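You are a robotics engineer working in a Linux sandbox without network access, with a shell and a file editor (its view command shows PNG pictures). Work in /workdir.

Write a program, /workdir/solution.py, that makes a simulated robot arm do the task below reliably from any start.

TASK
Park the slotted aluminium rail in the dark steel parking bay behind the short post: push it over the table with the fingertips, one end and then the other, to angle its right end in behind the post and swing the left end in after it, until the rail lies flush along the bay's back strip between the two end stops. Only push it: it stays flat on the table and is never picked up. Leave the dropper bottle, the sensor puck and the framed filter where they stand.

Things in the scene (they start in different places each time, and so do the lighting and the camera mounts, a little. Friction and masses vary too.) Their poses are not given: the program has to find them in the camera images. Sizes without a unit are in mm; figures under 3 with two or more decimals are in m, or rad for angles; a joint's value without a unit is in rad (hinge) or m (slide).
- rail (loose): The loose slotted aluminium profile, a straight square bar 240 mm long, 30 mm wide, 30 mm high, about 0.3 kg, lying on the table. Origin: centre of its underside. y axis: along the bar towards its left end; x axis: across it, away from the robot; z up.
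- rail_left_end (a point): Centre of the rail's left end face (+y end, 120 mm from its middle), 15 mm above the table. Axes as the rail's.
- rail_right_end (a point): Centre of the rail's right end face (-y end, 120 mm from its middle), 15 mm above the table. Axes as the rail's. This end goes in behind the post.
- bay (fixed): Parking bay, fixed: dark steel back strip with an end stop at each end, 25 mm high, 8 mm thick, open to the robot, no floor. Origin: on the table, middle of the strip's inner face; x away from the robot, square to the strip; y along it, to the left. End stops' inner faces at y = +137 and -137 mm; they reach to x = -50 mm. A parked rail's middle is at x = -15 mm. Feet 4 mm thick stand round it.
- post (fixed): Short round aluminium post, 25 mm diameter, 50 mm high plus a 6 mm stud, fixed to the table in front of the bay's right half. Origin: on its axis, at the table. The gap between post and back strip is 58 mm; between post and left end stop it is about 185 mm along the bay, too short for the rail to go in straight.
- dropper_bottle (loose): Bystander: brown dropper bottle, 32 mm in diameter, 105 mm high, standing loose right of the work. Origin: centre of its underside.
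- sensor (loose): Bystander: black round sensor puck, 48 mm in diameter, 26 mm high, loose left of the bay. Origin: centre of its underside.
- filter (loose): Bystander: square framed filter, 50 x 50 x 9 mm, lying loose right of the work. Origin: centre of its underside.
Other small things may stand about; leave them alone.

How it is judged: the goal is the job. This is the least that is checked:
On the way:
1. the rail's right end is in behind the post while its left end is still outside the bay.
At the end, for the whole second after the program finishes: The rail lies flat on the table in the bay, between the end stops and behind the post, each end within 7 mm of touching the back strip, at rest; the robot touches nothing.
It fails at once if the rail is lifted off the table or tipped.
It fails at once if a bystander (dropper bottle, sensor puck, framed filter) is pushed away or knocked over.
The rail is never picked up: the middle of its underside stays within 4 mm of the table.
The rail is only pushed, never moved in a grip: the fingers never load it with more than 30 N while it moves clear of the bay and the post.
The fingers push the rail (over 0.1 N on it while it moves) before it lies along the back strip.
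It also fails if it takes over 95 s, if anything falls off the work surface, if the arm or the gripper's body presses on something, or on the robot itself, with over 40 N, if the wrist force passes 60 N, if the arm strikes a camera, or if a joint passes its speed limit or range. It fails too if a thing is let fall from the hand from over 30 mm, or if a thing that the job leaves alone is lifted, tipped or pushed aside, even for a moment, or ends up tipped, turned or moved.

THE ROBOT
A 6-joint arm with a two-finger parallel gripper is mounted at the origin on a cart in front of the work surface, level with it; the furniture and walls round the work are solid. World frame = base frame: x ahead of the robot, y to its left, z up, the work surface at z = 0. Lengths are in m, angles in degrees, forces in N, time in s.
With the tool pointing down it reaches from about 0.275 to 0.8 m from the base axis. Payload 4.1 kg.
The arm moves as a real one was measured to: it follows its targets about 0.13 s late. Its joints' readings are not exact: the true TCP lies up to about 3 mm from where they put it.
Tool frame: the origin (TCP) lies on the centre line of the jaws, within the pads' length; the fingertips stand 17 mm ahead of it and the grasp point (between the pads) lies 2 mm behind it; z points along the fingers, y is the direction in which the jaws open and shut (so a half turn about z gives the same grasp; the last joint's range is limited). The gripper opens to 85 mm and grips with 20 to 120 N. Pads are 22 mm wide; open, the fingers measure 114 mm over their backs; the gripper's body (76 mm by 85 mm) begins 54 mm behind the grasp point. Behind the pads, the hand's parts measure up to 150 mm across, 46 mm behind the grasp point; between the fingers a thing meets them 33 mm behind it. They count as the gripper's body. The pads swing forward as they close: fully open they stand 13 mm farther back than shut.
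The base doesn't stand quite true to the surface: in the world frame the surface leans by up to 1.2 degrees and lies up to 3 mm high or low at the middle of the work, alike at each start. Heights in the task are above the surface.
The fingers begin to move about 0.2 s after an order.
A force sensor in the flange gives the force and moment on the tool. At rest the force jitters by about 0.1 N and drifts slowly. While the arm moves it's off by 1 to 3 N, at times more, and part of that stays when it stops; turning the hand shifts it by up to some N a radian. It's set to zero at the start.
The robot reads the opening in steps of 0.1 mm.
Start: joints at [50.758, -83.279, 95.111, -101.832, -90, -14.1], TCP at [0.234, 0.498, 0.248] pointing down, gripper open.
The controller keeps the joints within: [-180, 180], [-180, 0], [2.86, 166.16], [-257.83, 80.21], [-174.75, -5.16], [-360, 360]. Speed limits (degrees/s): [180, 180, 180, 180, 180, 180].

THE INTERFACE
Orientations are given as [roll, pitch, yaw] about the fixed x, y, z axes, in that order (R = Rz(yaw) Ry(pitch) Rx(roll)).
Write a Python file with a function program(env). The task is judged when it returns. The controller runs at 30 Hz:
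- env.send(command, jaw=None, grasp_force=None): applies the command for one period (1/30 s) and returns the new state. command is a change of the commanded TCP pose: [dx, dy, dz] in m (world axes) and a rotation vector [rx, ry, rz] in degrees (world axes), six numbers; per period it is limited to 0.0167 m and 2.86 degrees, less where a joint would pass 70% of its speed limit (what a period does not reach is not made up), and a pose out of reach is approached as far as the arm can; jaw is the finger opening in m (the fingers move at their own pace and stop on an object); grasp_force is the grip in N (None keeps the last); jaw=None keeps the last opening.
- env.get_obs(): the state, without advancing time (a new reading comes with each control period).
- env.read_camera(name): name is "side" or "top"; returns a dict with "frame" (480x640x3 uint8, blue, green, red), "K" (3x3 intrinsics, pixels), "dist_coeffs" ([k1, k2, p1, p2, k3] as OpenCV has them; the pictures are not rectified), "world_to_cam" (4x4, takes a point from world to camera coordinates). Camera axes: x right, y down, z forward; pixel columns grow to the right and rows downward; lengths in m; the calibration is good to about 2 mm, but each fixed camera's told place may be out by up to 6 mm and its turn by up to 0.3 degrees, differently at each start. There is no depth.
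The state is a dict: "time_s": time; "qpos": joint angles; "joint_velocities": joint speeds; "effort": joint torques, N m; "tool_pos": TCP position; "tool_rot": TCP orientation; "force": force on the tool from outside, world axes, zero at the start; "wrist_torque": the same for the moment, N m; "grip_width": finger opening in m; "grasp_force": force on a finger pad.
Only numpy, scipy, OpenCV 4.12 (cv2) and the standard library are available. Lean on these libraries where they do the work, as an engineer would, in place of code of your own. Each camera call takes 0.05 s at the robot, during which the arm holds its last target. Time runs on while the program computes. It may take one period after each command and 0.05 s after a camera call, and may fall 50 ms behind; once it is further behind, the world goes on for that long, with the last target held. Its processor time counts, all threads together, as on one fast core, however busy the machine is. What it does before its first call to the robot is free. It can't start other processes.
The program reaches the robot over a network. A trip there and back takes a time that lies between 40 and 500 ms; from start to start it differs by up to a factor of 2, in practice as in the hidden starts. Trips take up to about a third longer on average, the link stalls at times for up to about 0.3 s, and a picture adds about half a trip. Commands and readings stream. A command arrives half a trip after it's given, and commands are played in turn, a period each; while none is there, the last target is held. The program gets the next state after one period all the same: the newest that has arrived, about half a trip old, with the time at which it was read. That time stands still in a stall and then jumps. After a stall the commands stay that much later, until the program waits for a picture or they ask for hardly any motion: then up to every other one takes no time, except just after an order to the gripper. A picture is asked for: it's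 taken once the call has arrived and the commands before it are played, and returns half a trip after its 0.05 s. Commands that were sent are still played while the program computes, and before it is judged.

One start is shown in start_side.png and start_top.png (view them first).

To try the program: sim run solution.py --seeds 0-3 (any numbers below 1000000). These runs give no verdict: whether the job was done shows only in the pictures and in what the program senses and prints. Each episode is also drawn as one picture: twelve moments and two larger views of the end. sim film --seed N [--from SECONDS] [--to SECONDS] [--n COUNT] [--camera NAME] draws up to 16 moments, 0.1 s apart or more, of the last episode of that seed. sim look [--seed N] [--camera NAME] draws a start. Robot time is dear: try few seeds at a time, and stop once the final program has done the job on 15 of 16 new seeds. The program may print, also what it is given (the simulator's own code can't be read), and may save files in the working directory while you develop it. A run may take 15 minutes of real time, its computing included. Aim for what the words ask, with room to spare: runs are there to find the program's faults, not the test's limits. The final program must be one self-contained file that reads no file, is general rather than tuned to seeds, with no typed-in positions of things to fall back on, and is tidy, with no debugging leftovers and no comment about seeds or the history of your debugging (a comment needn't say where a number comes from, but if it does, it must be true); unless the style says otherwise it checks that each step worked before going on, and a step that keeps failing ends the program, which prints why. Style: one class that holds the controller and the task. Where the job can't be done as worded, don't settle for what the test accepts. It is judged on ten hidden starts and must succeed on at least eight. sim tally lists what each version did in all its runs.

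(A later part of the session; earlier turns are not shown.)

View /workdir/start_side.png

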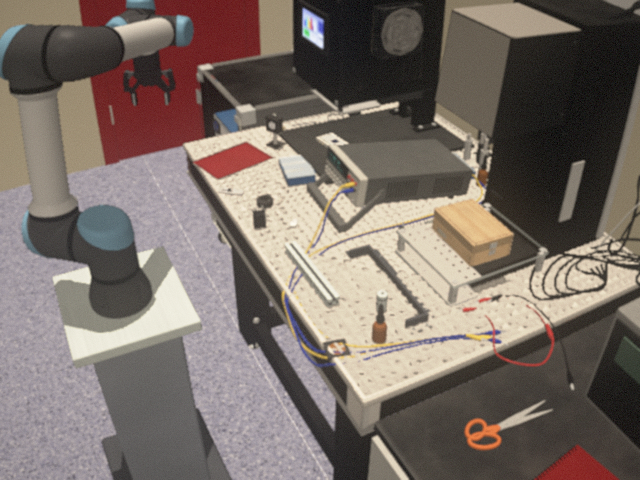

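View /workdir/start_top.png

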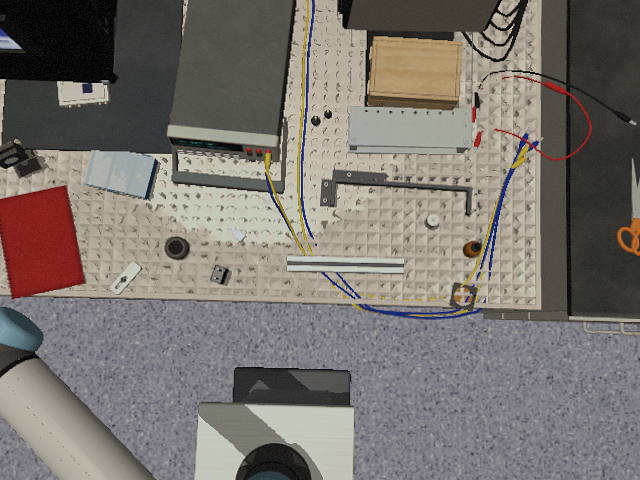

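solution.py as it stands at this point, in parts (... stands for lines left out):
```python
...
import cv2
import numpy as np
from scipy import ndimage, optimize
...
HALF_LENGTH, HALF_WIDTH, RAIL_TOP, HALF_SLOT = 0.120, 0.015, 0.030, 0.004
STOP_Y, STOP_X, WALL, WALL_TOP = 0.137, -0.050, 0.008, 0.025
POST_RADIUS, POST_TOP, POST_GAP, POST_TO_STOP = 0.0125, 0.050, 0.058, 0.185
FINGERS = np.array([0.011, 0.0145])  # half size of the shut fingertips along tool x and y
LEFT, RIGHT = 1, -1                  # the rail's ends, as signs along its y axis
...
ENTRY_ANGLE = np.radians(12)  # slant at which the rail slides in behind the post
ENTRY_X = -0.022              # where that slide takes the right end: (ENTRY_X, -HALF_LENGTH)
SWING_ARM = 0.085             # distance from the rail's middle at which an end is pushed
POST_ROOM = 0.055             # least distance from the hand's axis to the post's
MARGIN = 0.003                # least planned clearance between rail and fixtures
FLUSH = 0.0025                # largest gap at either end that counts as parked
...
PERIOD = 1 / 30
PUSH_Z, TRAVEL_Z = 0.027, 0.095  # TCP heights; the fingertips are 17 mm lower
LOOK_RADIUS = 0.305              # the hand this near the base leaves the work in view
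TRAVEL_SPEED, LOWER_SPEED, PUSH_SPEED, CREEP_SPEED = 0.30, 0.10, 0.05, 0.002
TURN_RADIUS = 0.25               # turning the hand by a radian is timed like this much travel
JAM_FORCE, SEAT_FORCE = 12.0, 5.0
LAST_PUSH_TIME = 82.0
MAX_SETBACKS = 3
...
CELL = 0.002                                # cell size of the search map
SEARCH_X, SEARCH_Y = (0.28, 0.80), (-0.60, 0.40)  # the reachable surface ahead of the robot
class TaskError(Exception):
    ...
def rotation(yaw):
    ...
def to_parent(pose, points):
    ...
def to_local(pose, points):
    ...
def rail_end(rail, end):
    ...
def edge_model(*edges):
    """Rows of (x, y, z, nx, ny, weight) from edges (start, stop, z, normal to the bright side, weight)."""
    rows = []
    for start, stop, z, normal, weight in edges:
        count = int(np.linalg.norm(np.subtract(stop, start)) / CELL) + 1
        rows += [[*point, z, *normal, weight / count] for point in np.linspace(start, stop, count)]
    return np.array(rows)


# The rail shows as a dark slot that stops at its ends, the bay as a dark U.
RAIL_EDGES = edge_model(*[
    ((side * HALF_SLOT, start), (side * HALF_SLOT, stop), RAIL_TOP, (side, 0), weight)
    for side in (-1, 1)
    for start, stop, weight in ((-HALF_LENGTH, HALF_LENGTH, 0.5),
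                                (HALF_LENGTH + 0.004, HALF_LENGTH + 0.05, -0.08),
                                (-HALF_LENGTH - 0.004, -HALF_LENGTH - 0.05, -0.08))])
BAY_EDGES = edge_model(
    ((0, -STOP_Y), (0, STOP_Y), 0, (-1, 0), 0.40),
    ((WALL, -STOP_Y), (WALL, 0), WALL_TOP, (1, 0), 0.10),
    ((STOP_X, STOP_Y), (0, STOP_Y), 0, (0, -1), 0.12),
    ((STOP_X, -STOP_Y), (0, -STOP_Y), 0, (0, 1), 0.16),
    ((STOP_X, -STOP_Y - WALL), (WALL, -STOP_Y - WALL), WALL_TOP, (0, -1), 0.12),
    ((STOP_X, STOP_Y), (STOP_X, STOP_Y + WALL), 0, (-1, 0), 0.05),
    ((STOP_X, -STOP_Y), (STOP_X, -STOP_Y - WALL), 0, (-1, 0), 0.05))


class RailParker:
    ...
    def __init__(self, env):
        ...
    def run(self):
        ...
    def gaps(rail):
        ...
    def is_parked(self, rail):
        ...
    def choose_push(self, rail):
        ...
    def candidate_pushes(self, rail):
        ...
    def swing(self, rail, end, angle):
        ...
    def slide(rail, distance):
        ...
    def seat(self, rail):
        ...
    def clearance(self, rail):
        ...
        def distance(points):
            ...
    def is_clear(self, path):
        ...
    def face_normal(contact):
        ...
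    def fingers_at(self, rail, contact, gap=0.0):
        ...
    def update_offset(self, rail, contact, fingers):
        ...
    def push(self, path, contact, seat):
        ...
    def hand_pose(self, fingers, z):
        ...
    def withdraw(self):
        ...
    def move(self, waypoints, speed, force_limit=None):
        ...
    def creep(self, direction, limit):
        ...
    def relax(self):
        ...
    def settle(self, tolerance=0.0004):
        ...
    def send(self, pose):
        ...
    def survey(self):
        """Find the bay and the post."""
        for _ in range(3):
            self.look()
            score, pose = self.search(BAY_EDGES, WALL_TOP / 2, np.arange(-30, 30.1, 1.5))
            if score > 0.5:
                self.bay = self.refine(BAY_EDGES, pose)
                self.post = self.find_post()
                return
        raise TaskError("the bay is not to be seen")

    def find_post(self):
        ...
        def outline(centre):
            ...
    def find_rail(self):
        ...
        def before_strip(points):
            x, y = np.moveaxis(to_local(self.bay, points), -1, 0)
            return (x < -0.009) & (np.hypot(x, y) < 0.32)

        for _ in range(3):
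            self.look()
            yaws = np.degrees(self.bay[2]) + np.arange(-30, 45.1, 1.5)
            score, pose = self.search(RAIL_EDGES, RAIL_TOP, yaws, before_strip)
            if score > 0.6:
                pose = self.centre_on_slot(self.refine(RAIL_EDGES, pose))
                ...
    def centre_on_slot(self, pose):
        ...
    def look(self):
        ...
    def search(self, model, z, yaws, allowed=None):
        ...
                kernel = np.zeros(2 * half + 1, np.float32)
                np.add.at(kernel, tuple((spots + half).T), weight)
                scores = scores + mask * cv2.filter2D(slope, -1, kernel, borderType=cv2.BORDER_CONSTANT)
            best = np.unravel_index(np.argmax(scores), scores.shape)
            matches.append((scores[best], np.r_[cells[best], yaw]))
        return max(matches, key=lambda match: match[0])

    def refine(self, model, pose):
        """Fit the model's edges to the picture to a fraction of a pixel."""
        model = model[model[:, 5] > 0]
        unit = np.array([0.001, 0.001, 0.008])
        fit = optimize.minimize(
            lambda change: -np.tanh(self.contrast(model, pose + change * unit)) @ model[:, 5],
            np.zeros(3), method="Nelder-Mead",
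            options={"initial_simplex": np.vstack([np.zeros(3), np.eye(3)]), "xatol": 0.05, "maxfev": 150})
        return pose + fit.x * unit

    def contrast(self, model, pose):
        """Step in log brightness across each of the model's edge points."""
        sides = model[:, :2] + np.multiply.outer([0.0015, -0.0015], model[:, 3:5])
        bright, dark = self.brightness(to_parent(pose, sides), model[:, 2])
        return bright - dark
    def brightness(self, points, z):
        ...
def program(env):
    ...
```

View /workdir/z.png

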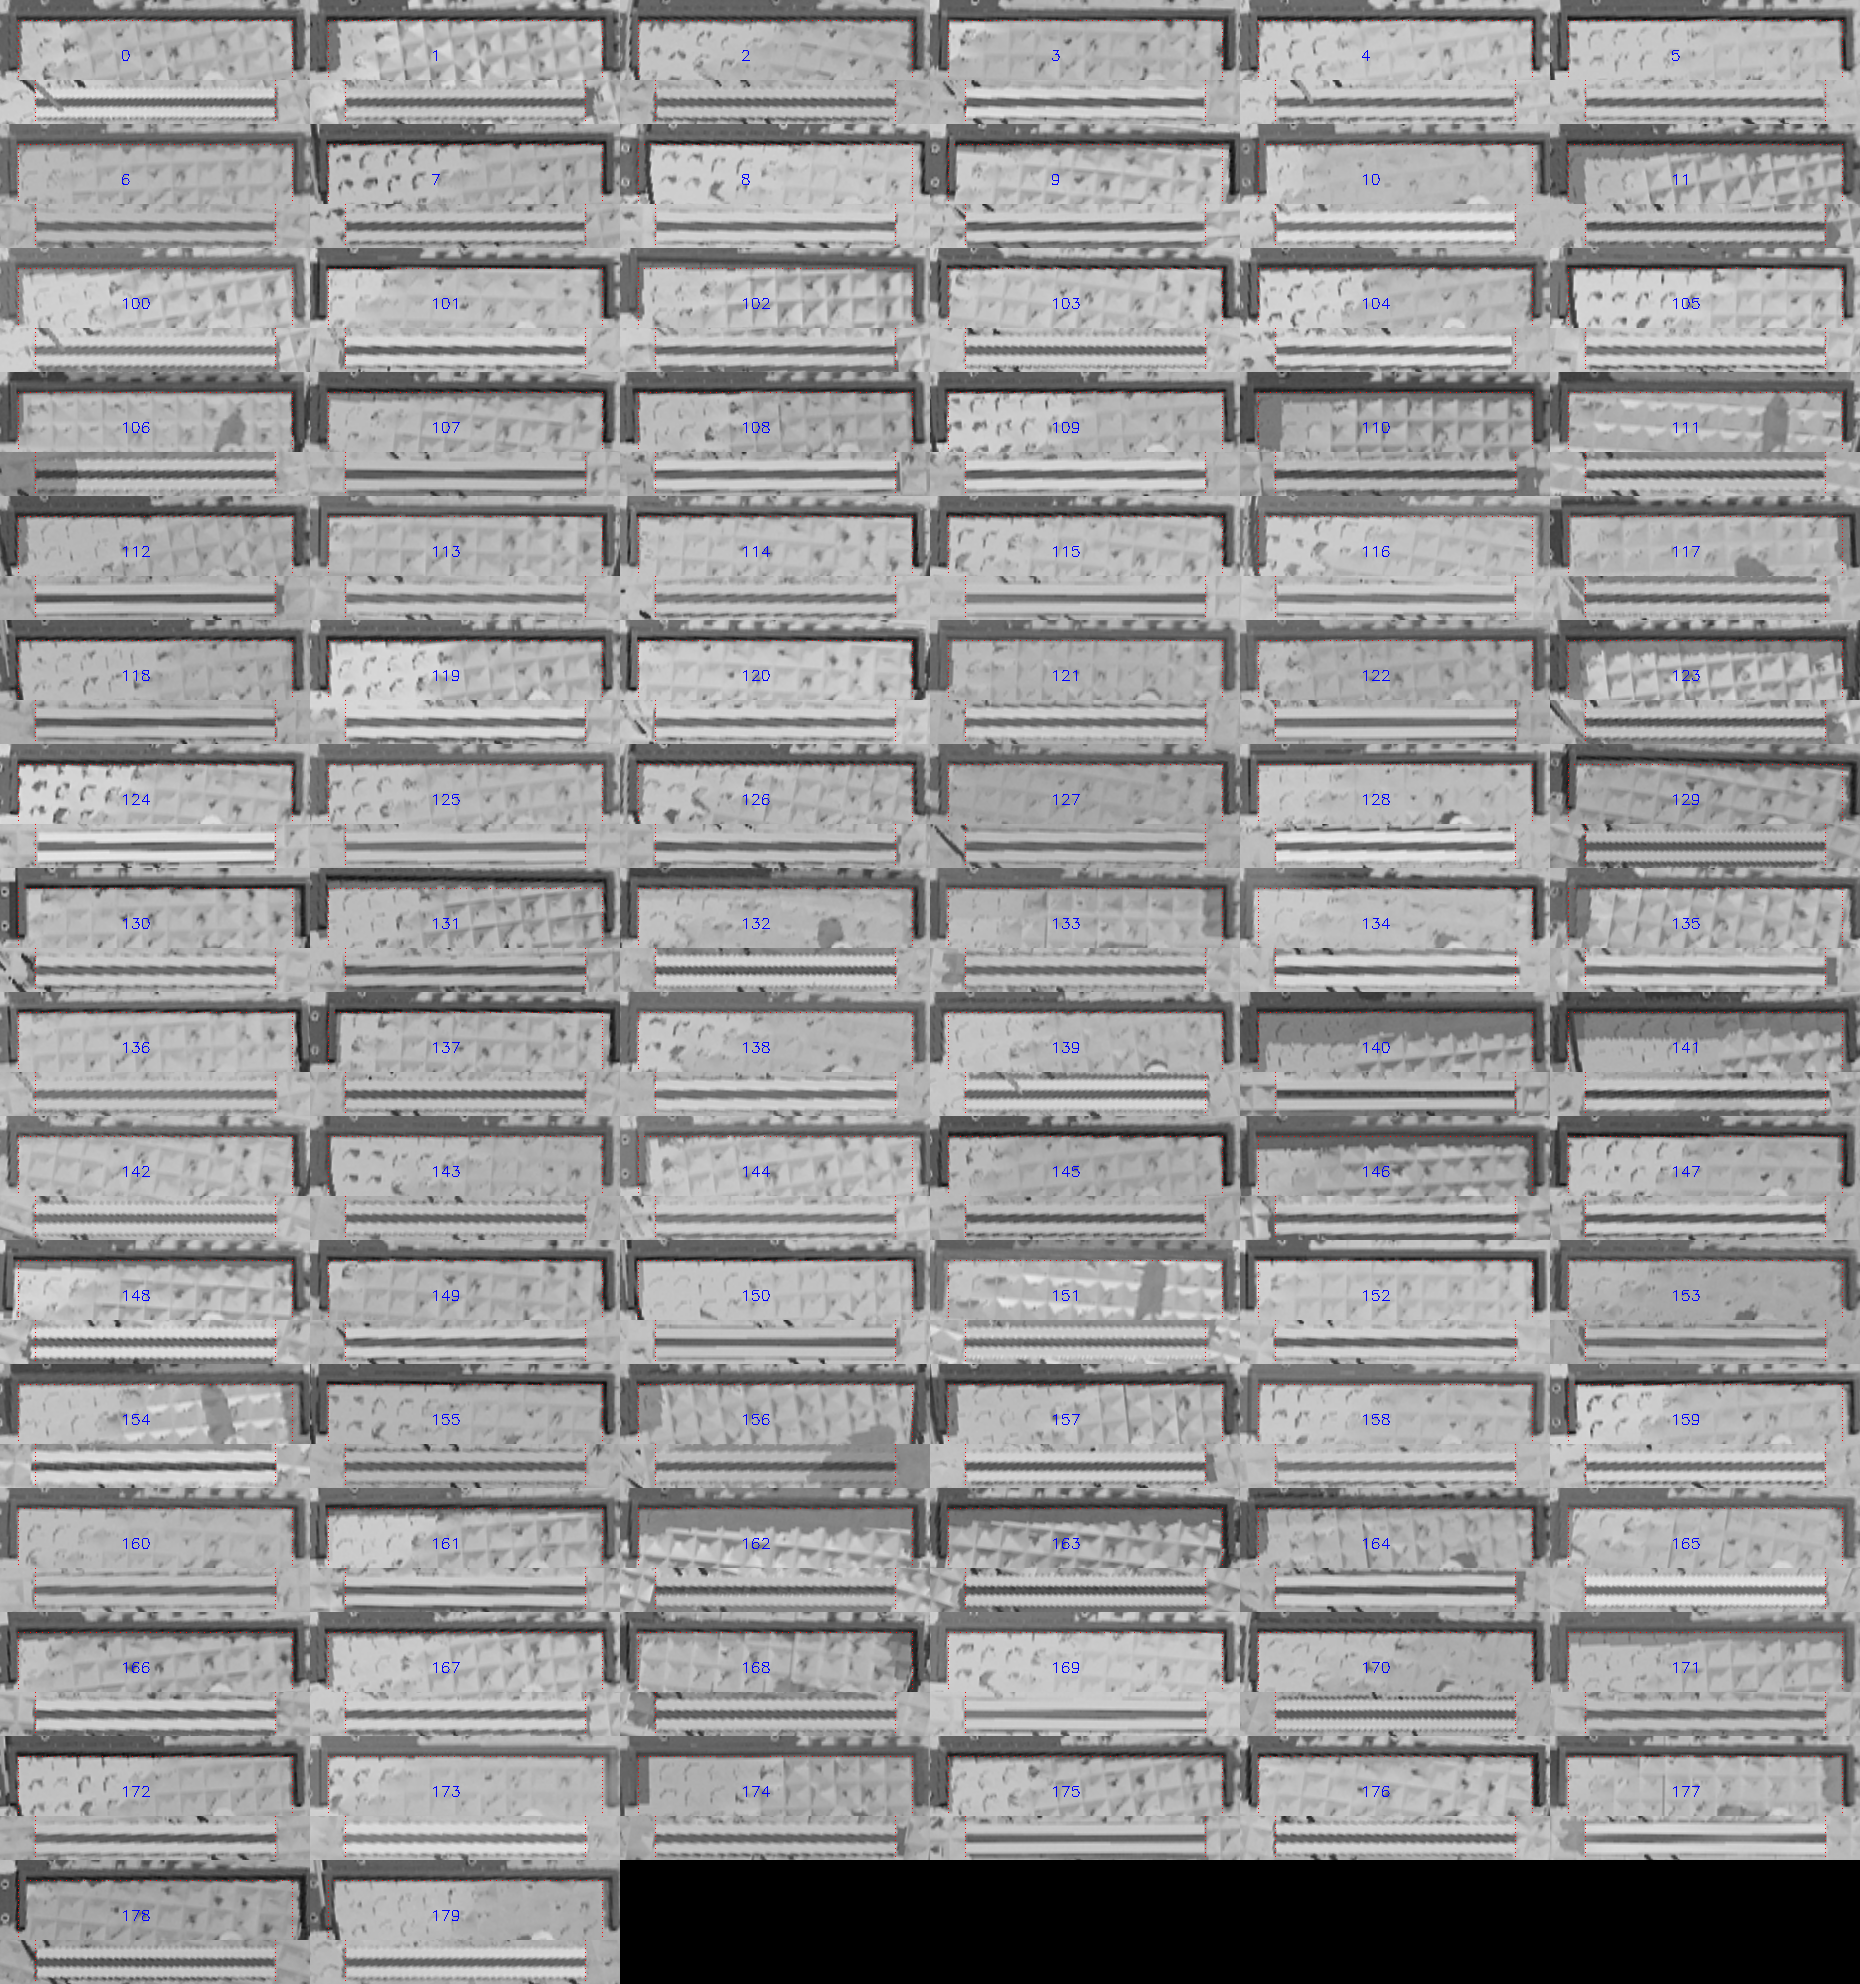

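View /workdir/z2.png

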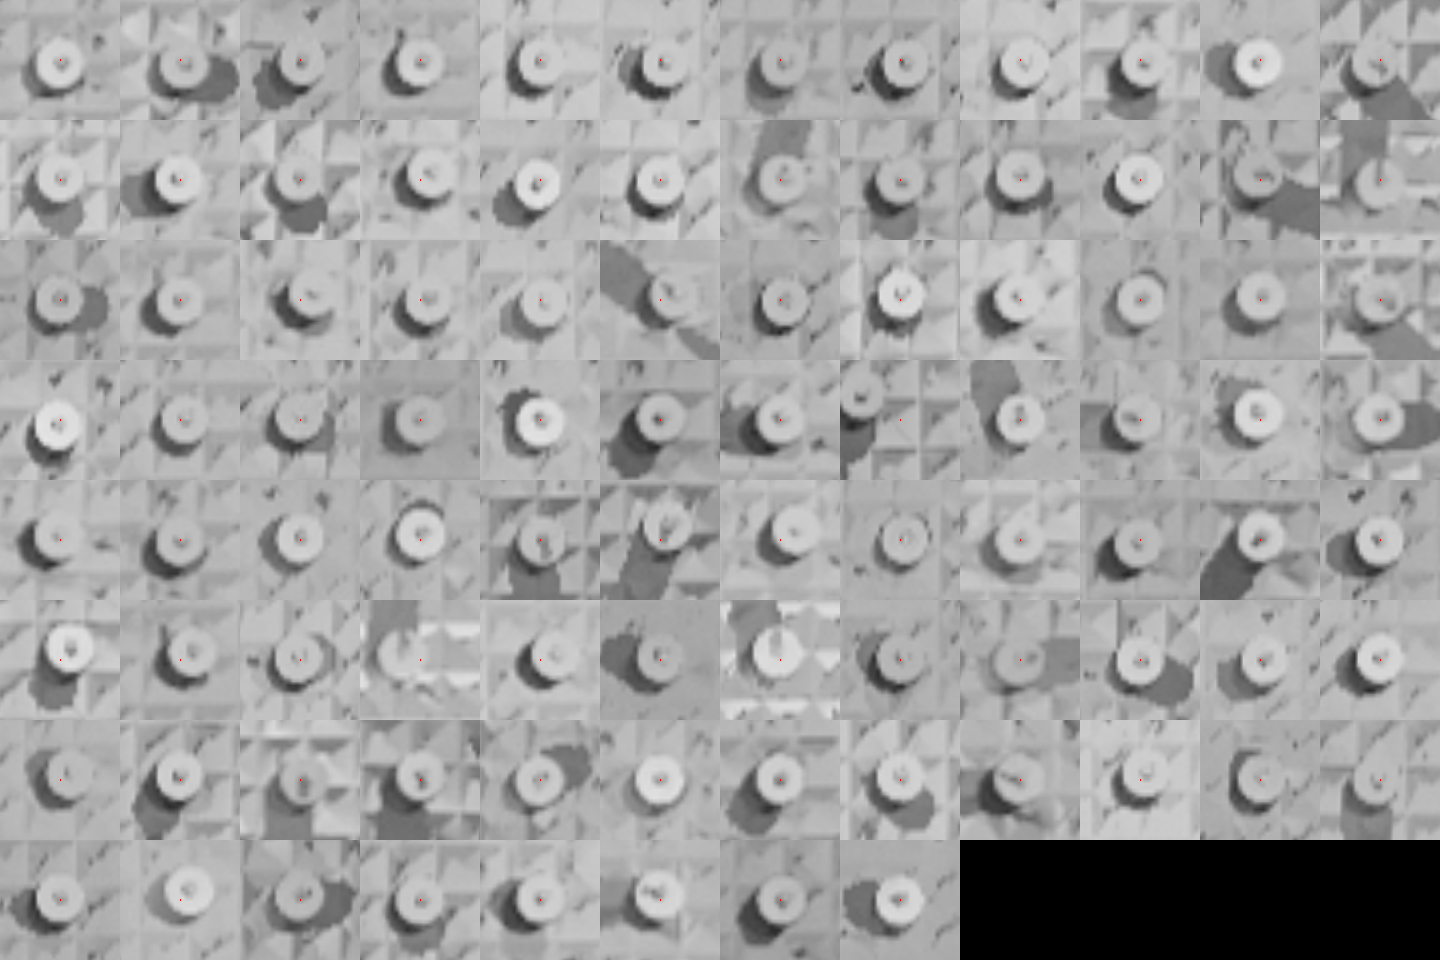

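```bash
cd /workdir; python3 - <<'E'
import re
s=open('solution.py').read()
s=s.replace('''    ((0, -STOP_Y), (0, STOP_Y), 0, (-1, 0), 0.40),
    ((WALL, -STOP_Y), (WALL, 0), WALL_TOP, (1, 0), 0.10),
    ((STOP_X, STOP_Y), (0, STOP_Y), 0, (0, -1), 0.12),
    ((STOP_X, -STOP_Y), (0, -STOP_Y), 0, (0, 1), 0.16),
''','''    ((0, -STOP_Y), (0, STOP_Y), 0, (-1, 0), 0.30),
    ((0, -STOP_Y), (0, STOP_Y), WALL_TOP, (1, 0), 0.15),
    ((WALL, -STOP_Y), (WALL, 0), WALL_TOP, (1, 0), 0.10),
    ((STOP_X, STOP_Y), (0, STOP_Y), 0, (0, -1), 0.08),
    ((STOP_X, -STOP_Y), (0, -STOP_Y), 0, (0, 1), 0.15),
''')
s=s.replace('''        model = model[model[:, 5] > 0]
        unit = np.array([0.001, 0.001, 0.008])
        fit = optimize.minimize(
            lambda change: -np.tanh(self.contrast(model, pose + change * unit)) @ model[:, 5],
            np.zeros(3), method="Nelder-Mead",
            options={"initial_simplex": np.vstack([np.zeros(3), np.eye(3)]), "xatol": 0.05, "maxfev": 150})
        return pose + fit.x * unit
''','''        model = model[model[:, 5] > 0]
        unit = np.array([0.001, 0.001, 0.008])

        def cost(change):
            return -np.tanh(self.contrast(model, pose + change * unit)) @ model[:, 5]

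        start = np.zeros(3)
        for axis in np.eye(3)[[0, 2, 1, 0]]:
            start = min((start + step * axis for step in range(-reach, reach + 1)), key=cost)
        fit = optimize.minimize(cost, start, method="Nelder-Mead", options={
            "initial_simplex": start + np.vstack([np.zeros(3), np.eye(3)]), "xatol": 0.05, "maxfev": 150})
        return pose + fit.x * unit
''').replace('def refine(self, model, pose):','def refine(self, model, pose, reach):').replace('refine(BAY_EDGES, pose)','refine(BAY_EDGES, pose, reach=12)').replace('refine(RAIL_EDGES, pose)','refine(RAIL_EDGES, pose, reach=1)')
s=s.replace('if score > 0.5:','if score > 0.4:')
open('solution.py','w').write(s)
t=open('tp.py').read()
t=t.replace("    q=cv2.cvt","    f=p.camera['frame'].astype('f4')+10;ch=np.log(f[...,0]/f[...,2]);g=p.image;p.image=np.log((128+600*(ch-np.median(ch[200:260,350:450]))).clip(1,255));PP.append(cv2.cvtColor(patch(np.r_[S.to_parent(p.bay,p.post),0],np.arange(60,-60,-1)*.0005,np.arange(60,-60,-1)*.0005,.05),8));p.image=g\n    q=cv2.cvt").replace("PP,12","PP,16")
open('tp.py','w').write(t)
E
python3 tp.py | awk '{print $1,$2,$3}' | tr '\n' ' '
```

View /workdir/z.png

View /workdir/z2.png

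```text
0 [0.49 0.95] 1 [0.46 1.01] 2 [0.53 0.99] 3 [0.58 0.98] 4 [0.5 0.97] 5 [0.58 0.96] 6 [0.52 0.98] 7 [0.56 1.01] 8 [0.48 1.01] 9 [0.59 0.99] 10 [0.58 1. 11 [0.5 0.98] 100 [0.55 0.96] 101 [0.58 0.98] 102 [0.54 0.97] 103 [0.52 0.97] 104 [0.59 0.98] 105 [0.48 0.96] 106 [0.49 0.97] 107 [0.63 1.01] 108 [0.57 0.96] 109 [0.59 1. 110 [0.52 0.97] 111 [0.52 0.96] 112 [0.52 0.97] 113 [0.49 0.94] 114 [0.49 0.98] 115 [0.61 0.95] 116 [0.47 0.96] 117 [0.54 1.01] 118 [0.59 0.99] 119 [0.52 0.95] 120 [0.54 0.95] 121 [0.48 0.99] 122 [0.52 0.97] 123 [0.48 1.01] 124 [0.58 1.02] 125 [0.54 0.95] 126 [0.49 0.97] 127 [0.54 0.99] 128 [0.56 0.99] 129 [0.59 1.01] 130 [0.58 1.03] 131 [0.6 1.01] 132 [0.53 0.99] 133 [0.54 0.96] 134 [0.56 0.98] 135 [0.47 0.96] 136 [0.55 0.95] 137 [0.57 0.94] 138 [0.53 0.97] 139 [0.53 0.99] 140 [0.59 1.01] 141 [0.49 1.01] 142 [0.52 0.98] 143 [0.46 0.99] 144 [0.46 0.96] 145 [0.63 0.98] 146 [0.57 0.93] 147 [0.58 1.01] 148 [0.58 0.96] 149 [0.57 1. 150 [0.52 1. 151 [0.43 0.96] 152 [0.59 1.01] 153 [0.53 1. 154 [0.49 1.02] 155 [0.57 0.96] 156 [0.47 0.97] 157 [0.53 0.99] 158 [0.57 0.95] 159 [0.58 0.98] 160 [0.57 0.96] 161 [0.57 0.98] 162 [0.53 1.06] 163 [0.54 0.99] 164 [0.48 0.99] 165 [0.51 0.98] 166 [0.6 0.99] 167 [0.55 0.95] 168 [0.55 0.94] 169 [0.59 1. 170 [0.53 0.98] 171 [0.51 0.99] 172 [0.55 0.98] 173 [0.46 0.97] 174 [0.46 1.01] 175 [0.56 0.98] 176 [0.56 0.98] 177 [0.56 0.98] 178 [0.55 0.98] 179 [0.52 0.98]
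```

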